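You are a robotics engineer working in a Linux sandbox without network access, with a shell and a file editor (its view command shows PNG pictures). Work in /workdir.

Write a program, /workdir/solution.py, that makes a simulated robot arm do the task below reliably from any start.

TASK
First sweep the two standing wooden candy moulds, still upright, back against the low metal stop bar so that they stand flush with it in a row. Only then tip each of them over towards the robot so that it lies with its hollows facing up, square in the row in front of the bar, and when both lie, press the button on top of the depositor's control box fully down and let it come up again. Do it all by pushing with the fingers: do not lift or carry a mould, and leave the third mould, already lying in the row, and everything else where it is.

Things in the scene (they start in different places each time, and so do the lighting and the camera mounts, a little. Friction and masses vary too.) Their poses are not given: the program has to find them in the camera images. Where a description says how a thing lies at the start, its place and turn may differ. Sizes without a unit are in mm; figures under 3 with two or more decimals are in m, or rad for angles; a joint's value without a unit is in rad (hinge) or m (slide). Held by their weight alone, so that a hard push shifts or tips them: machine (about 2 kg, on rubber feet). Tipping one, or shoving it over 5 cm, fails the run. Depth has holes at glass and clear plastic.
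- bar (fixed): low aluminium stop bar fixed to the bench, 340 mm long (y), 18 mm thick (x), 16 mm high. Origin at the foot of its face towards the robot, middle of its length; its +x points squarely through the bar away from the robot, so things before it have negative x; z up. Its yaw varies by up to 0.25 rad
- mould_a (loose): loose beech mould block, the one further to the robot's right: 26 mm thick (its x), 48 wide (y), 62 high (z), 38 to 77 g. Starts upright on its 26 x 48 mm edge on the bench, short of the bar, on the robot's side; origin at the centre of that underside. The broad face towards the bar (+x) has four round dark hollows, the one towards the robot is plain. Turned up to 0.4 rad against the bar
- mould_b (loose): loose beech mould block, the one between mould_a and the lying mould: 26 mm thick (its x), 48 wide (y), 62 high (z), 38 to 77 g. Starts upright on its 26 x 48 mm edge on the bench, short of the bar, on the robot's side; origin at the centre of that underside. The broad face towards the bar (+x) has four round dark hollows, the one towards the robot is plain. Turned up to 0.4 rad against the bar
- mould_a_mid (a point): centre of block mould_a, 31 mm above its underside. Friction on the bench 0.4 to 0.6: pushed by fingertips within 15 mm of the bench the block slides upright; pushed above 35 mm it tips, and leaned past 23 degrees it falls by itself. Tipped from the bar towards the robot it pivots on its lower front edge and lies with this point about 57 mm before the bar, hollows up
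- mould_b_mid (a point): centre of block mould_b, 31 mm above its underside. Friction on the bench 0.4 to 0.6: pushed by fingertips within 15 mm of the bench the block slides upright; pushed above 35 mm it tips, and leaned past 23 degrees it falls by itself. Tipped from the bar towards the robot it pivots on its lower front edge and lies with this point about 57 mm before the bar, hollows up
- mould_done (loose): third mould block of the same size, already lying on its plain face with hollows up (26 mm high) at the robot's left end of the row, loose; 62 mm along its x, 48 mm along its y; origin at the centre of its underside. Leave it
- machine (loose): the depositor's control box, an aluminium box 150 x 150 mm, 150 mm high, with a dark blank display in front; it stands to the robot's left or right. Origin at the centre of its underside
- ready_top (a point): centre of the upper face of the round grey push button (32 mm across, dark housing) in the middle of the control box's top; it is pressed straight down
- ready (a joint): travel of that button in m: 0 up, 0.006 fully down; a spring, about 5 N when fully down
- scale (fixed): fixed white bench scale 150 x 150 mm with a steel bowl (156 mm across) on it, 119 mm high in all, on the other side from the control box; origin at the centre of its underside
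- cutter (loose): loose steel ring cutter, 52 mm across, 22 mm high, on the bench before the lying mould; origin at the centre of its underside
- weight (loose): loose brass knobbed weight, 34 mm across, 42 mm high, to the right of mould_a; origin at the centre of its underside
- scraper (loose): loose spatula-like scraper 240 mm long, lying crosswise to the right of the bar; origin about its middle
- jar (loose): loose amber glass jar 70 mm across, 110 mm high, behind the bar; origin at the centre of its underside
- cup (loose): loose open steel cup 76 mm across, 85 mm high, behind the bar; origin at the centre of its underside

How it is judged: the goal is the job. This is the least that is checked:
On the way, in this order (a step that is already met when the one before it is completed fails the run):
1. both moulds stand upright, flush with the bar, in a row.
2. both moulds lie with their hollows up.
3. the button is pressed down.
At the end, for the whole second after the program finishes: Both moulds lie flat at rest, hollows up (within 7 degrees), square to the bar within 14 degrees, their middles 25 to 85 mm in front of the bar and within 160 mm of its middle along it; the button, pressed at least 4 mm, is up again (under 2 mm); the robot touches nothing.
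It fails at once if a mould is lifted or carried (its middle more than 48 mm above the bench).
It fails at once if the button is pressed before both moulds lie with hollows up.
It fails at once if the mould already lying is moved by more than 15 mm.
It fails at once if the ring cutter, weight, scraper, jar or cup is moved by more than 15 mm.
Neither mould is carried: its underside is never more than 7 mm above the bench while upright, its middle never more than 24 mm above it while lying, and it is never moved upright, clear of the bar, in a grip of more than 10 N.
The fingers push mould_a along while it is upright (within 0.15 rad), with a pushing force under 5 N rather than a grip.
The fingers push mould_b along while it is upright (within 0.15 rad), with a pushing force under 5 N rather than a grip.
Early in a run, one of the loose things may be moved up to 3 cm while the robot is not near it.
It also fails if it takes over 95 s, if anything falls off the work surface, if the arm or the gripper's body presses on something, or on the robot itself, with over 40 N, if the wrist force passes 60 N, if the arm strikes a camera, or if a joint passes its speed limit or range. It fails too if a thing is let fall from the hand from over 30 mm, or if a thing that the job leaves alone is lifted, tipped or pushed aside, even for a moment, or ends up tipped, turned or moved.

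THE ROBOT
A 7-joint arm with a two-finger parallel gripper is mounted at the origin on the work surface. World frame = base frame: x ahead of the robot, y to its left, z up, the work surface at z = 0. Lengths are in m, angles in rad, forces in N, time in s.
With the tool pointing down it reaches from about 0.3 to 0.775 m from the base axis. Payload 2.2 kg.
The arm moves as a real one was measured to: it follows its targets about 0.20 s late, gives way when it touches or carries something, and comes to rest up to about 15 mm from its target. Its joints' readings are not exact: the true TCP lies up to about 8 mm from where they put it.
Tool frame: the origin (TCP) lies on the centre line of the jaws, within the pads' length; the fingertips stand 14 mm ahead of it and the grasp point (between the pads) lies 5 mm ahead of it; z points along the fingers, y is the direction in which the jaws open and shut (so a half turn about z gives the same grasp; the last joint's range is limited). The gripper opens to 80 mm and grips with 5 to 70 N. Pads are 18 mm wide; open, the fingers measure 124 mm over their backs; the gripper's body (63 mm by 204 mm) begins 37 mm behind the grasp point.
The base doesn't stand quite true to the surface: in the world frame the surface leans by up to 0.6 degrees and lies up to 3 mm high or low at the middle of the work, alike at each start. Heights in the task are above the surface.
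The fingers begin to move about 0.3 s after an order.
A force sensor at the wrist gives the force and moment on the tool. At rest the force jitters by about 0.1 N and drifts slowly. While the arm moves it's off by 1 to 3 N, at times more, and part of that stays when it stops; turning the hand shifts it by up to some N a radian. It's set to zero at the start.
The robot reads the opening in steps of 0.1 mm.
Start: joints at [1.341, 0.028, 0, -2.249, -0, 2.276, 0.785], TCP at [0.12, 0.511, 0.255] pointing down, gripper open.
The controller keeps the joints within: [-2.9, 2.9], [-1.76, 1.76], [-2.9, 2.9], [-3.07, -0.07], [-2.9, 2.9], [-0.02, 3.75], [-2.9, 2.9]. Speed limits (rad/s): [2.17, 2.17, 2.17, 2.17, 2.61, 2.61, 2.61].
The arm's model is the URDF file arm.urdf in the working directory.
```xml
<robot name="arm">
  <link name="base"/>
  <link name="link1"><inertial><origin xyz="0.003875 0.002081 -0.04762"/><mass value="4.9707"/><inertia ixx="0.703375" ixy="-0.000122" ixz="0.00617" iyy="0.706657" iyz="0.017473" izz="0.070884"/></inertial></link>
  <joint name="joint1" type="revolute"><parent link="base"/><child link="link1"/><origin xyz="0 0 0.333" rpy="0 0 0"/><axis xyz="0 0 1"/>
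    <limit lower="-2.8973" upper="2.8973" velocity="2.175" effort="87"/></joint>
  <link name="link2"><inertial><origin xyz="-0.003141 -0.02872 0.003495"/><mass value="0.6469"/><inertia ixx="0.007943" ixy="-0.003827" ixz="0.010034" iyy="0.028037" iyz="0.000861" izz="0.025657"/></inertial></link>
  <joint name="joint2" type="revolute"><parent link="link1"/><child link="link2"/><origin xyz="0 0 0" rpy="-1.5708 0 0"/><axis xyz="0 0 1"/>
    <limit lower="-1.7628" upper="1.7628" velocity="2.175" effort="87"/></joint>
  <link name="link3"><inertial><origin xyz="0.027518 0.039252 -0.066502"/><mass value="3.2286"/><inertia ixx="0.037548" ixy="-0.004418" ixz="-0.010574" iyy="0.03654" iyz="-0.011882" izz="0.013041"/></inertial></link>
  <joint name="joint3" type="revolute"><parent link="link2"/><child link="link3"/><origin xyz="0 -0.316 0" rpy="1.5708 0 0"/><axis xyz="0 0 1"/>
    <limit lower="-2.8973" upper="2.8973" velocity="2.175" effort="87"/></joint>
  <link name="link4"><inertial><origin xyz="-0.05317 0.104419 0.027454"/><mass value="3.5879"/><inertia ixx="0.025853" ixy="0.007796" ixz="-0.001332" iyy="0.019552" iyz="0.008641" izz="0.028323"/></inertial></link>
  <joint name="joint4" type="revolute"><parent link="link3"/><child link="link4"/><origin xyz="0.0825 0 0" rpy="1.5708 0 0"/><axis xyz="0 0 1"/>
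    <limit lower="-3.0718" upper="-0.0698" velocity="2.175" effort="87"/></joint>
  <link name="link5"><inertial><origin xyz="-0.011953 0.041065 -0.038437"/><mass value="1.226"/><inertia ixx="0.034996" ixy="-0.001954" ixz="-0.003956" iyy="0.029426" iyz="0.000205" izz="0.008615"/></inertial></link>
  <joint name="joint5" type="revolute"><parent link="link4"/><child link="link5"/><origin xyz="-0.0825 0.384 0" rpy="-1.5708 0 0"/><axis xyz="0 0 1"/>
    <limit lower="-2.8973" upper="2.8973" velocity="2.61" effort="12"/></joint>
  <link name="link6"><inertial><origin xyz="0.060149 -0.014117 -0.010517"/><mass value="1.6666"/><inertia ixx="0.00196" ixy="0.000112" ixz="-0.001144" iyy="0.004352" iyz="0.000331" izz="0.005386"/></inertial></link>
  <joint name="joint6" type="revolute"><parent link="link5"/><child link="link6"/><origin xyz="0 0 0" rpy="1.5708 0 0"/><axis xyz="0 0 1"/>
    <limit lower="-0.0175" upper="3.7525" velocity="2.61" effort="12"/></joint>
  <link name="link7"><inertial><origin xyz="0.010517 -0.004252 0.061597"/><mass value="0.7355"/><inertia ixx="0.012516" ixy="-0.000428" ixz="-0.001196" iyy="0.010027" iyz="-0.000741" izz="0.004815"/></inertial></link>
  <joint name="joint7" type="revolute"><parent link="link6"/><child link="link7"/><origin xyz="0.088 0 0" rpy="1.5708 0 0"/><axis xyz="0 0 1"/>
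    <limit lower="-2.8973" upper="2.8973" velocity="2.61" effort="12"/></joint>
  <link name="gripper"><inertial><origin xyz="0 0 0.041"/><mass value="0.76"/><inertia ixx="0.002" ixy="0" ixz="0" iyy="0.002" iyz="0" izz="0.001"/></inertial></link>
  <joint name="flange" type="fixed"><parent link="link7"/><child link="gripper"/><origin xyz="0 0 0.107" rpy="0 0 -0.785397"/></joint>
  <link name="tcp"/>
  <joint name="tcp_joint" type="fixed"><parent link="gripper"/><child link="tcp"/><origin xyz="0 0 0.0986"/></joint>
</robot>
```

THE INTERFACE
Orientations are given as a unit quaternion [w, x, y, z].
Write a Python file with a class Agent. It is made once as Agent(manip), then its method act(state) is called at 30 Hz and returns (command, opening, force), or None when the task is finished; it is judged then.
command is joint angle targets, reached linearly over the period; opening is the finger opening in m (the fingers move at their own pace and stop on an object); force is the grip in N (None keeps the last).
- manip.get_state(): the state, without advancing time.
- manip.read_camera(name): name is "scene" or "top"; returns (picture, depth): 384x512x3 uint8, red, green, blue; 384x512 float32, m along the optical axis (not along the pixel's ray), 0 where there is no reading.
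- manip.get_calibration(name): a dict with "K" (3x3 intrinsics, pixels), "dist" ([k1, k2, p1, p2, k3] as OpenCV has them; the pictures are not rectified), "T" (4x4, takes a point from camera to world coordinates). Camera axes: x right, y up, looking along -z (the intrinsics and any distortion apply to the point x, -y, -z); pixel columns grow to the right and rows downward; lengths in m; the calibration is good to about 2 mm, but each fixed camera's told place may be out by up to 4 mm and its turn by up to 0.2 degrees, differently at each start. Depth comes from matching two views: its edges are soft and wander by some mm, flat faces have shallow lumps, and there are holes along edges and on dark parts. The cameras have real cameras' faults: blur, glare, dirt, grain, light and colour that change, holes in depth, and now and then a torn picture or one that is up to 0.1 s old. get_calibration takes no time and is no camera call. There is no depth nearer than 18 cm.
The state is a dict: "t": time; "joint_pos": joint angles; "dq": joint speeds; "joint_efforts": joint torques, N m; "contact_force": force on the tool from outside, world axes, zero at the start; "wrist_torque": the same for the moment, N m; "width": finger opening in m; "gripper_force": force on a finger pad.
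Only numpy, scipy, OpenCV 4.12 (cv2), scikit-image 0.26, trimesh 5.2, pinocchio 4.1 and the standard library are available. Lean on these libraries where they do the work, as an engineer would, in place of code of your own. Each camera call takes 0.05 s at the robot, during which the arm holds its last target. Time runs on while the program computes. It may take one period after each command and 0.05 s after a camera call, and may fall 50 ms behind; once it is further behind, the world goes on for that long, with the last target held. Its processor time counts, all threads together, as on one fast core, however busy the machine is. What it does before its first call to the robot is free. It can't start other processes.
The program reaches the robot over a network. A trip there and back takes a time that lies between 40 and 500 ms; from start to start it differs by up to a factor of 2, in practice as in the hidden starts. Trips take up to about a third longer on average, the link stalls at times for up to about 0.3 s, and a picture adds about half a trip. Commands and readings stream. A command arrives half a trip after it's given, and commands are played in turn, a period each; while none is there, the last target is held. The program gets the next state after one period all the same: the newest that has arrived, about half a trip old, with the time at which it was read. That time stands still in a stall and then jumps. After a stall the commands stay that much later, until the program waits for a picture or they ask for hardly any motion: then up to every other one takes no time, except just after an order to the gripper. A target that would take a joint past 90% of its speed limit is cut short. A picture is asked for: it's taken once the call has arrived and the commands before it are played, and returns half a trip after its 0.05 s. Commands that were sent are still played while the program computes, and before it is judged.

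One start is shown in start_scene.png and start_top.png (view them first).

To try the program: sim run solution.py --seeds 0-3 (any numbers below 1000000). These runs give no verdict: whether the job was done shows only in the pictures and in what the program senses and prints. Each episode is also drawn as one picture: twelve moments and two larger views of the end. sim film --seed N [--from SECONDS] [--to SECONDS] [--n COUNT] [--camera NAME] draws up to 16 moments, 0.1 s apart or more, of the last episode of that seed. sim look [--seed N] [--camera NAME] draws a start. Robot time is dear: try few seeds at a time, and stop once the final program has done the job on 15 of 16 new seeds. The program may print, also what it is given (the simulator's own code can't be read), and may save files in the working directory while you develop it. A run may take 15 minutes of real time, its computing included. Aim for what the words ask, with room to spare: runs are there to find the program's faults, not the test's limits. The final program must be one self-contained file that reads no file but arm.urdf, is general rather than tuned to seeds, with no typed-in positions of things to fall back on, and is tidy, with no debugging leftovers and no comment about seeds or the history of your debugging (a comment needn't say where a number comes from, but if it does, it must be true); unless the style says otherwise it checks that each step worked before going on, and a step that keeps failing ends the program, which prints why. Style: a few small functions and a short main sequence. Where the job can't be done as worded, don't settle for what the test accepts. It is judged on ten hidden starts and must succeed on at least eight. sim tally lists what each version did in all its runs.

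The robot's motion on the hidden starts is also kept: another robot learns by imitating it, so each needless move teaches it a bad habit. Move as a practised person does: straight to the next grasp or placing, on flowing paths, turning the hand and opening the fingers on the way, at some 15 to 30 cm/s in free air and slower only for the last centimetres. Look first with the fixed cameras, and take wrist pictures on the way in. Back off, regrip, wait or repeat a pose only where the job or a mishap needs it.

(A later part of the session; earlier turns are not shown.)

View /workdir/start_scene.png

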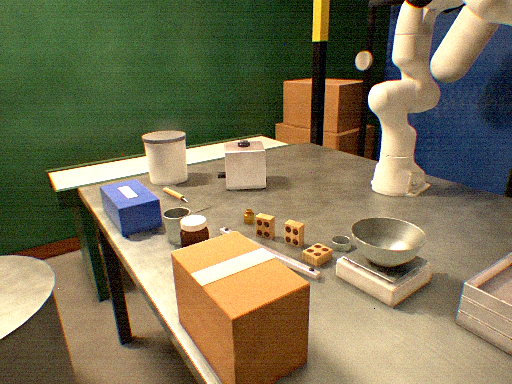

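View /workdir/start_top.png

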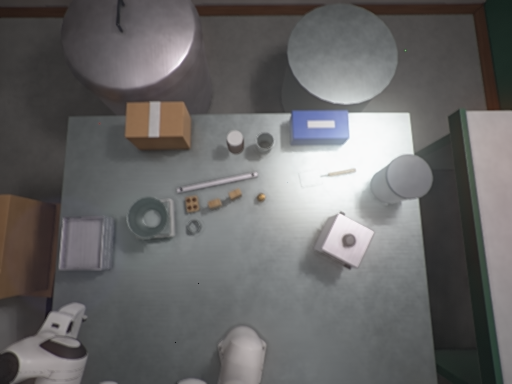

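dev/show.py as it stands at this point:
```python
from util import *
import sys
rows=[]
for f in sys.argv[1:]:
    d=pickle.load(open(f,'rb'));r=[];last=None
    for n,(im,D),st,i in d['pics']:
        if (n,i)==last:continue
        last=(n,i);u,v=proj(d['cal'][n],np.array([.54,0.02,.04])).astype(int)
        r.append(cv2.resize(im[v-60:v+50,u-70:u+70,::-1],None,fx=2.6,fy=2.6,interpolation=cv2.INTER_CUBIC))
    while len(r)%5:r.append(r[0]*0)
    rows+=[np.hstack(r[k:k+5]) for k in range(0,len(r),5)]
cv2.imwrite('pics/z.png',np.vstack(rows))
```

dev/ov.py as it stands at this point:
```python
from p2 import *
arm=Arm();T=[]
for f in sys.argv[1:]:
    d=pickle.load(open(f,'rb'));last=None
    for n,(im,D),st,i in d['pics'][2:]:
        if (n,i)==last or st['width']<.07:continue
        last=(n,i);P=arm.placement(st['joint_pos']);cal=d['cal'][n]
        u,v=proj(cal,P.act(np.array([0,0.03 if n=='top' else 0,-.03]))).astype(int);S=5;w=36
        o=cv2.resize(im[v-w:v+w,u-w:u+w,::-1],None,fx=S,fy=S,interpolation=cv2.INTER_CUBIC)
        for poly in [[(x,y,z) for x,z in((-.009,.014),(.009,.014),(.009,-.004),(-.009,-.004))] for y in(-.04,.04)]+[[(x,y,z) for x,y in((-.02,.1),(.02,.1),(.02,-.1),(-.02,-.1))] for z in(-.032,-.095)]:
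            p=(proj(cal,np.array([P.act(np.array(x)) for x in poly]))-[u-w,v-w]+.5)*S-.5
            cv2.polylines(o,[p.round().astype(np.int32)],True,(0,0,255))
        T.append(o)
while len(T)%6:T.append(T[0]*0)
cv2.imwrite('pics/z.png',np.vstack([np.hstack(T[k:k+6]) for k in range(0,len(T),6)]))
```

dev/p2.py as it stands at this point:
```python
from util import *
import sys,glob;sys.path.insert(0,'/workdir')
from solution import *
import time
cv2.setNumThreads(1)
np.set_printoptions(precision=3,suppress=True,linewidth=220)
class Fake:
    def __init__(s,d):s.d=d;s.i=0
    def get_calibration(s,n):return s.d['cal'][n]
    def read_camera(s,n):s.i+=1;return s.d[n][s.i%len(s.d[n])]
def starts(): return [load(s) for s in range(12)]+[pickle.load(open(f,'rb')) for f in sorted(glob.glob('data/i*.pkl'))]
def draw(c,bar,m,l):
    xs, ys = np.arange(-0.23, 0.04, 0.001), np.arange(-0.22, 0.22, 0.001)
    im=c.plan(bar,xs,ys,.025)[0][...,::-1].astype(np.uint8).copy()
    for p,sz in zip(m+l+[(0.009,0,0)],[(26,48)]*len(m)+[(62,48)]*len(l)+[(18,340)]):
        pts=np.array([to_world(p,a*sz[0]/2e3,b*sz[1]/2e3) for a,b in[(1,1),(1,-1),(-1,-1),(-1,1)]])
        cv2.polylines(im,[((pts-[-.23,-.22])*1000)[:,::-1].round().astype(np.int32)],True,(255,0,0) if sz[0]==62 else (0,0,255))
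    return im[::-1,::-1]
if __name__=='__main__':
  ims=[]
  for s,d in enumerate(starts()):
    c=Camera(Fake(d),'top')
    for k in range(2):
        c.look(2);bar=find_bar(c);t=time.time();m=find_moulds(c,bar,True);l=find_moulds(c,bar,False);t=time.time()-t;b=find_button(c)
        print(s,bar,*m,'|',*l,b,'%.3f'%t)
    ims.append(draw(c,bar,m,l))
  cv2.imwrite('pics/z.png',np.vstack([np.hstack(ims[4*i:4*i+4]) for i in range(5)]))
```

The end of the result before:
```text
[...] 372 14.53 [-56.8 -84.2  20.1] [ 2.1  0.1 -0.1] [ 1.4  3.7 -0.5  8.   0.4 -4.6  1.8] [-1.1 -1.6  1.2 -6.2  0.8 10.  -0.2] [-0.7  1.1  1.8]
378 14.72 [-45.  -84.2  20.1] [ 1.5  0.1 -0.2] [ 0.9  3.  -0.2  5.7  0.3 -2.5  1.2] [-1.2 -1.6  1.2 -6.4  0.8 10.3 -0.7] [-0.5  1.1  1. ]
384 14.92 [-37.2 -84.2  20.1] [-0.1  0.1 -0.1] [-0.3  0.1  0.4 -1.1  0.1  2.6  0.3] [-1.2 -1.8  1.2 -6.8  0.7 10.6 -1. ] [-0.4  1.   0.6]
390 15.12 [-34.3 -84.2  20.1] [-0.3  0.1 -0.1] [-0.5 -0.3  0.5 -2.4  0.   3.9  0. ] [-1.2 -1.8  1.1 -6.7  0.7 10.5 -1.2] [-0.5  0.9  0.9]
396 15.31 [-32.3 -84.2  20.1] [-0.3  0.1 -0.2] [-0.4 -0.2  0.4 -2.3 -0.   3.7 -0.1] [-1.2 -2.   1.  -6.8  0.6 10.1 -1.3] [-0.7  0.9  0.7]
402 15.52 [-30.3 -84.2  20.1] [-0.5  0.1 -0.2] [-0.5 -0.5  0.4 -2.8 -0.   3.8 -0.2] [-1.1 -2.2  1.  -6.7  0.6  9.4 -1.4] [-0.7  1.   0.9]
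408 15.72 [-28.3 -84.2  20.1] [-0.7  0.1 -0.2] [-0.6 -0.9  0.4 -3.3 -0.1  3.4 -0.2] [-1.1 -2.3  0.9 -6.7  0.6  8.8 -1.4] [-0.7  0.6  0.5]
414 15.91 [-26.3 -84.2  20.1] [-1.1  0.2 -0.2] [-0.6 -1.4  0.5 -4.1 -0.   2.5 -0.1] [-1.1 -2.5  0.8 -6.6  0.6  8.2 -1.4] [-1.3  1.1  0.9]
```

```bash
cd /workdir; python dev/show.py data/r*.pkl; cp pics/z.png pics/z2.png; python dev/ov.py data/r*.pkl
```

View /workdir/pics/z2.png

View /workdir/pics/z.png

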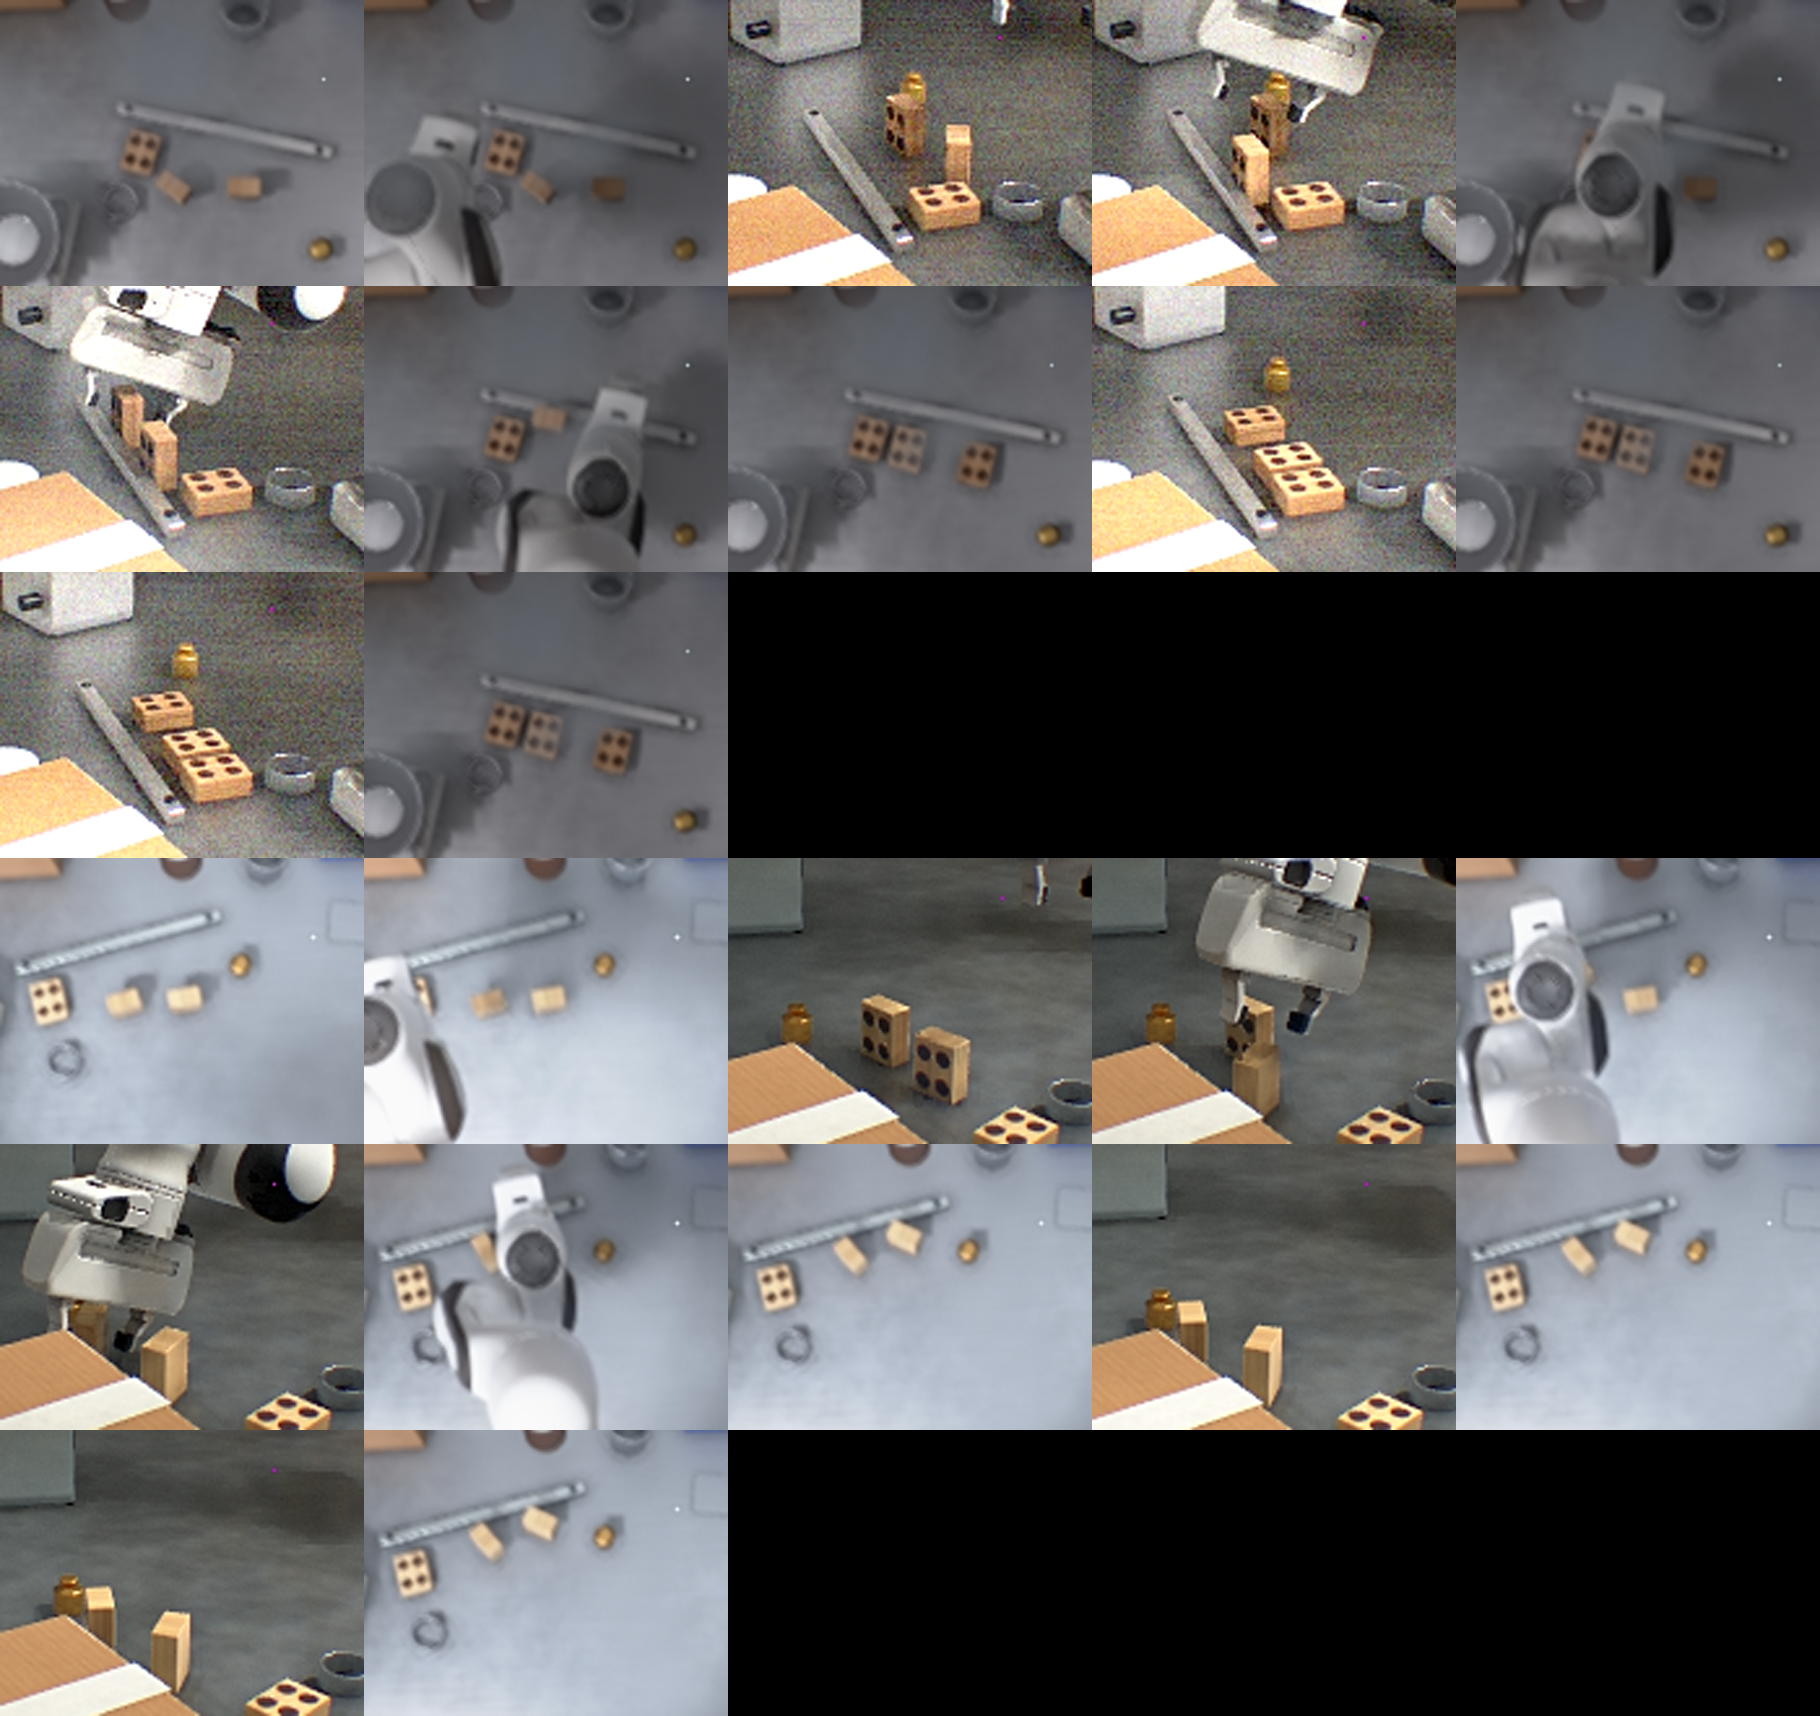

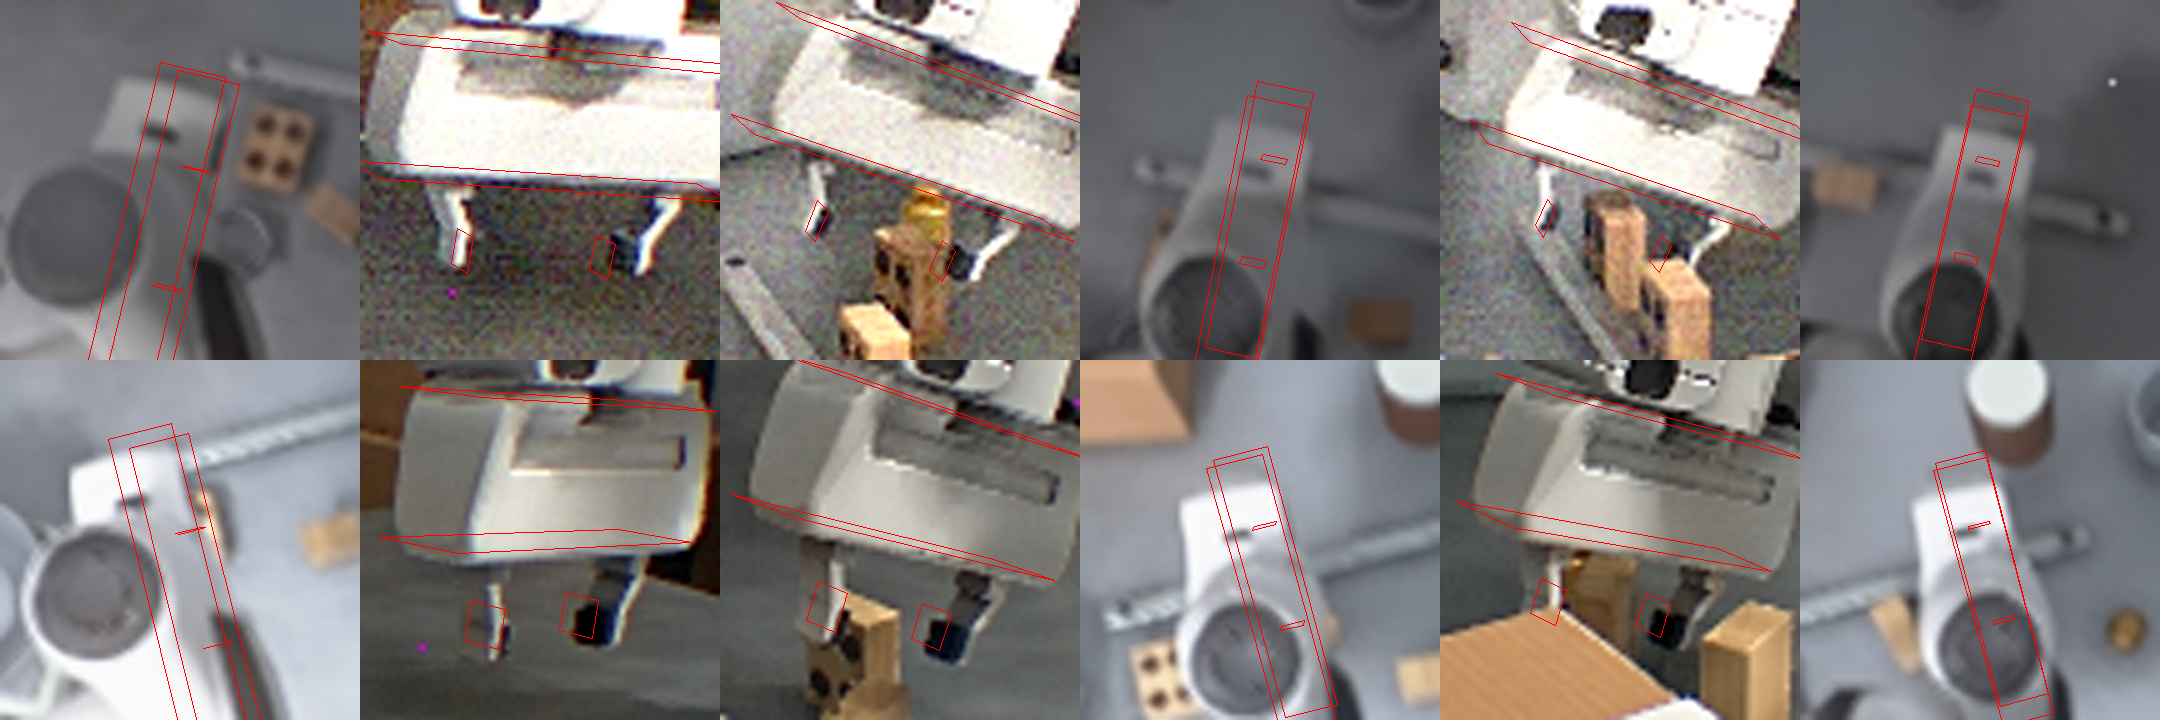

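```bash
cd /workdir; cat > dev/mk.py <<'E'
from p2 import *
arm=Arm();T=[]
e1=[]
for f in sys.argv[1:]:
    d=pickle.load(open(f,'rb'));c=Camera(Fake(dict(cal=d['cal'],top=[p[1] for p in d['pics'][:2]])),'top');c.look(2)
    for n,r,st,i in d['pics'][2:]:
        if n!='top' or st['width']<.07:continue
        c.manip.d['top']=[r];c.look(1);P=arm.placement(st['joint_pos'])
        pts=c.points.copy();pts[...,2]=c.height
        loc=(pts-P.translation)@P.rotation
        m=(abs(loc[...,0])<.015)&(abs(loc[...,1]-.065)<.012)&(abs(loc[...,2]+.13)<.04)
        z=np.median(loc[m][:,2])
        g=np.mgrid[-.01:.11:.001,-.06:.06:.001];L=np.dstack([g[1],g[0],np.full(g[0].shape,z)]);W=L@P.rotation.T+P.translation;W[...,2]+=W[...,:2]@c.bench[:2]+c.bench[2]
        uv=proj(d['cal']['top'],W).astype(np.float32);im=cv2.remap(r[0],uv[...,0],uv[...,1],cv2.INTER_CUBIC)
        zz=cv2.remap(np.float32(loc[...,2]),uv[...,0],uv[...,1],0);h=cv2.applyColorMap(np.clip(np.nan_to_num(-zz-.10)/.07*255,0,255).astype(np.uint8),cv2.COLORMAP_TURBO)
        gr=np.log(im.mean(2)+10).astype(np.float32);dk=cv2.blur(gr,(31,21))-cv2.blur(gr,(17,5));sub=dk[50:85,40:80];a,b=np.unravel_index(sub.argmax(),sub.shape)
        print(f,i,'slot x %.1f y %.1f z %.1f'%(b+40-60,a+50-10,z*1e3),'%.2f'%sub.max(),abs(st['dq']).max().round(2))
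        o=np.vstack([im[::-1,::-1,::-1],h[::-1,::-1]]).copy();o[::4,59]=(0,0,255);T.append(cv2.resize(o,None,fx=2,fy=2))
while len(T)%8:T.append(T[0]*0)
cv2.imwrite('pics/z.png',np.vstack([np.hstack(T[k:k+8]) for k in range(0,len(T),8)]))
E
python dev/mk.py data/r*.pkl data/old/r*.pkl
```

View /workdir/pics/z.png

```text
data/r14603025140.pkl 78 slot x 3.0 y 60.0 z -135.1 0.44 0.0
data/r14603025140.pkl 78 slot x 2.0 y 60.0 z -136.9 0.46 0.0
data/r14603025140.pkl 237 slot x 3.0 y 60.0 z -135.7 0.25 0.01
data/r14603025140.pkl 371 slot x 3.0 y 60.0 z -134.2 0.27 0.0
data/r14606007050.pkl 77 slot x 7.0 y 55.0 z -134.4 0.47 0.01
data/r14606007050.pkl 77 slot x 7.0 y 55.0 z -133.0 0.46 0.0
data/r14606007050.pkl 294 slot x 8.0 y 56.0 z -134.5 0.38 0.0
data/r14606007050.pkl 454 slot x 8.0 y 56.0 z -135.6 0.42 0.0
data/old/r14438602494.pkl 76 slot x 1.0 y 60.0 z -135.2 0.47 0.02
data/old/r14438602494.pkl 76 slot x 3.0 y 60.0 z -135.5 0.45 0.0
data/old/r14438602494.pkl 292 slot x 3.0 y 62.0 z -135.6 0.27 0.01
data/old/r14438602494.pkl 424 slot x 3.0 y 60.0 z -132.1 0.28 0.0
data/old/r14440258264.pkl 75 slot x 5.0 y 55.0 z -132.5 0.48 0.01
data/old/r14440258264.pkl 75 slot x 7.0 y 55.0 z -132.7 0.45 0.0
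data/old/r14440258264.pkl 288 slot x 8.0 y 56.0 z -133.2 0.43 0.0
data/old/r14440258264.pkl 500 slot x 8.0 y 56.0 z -130.6 0.42 0.0
```

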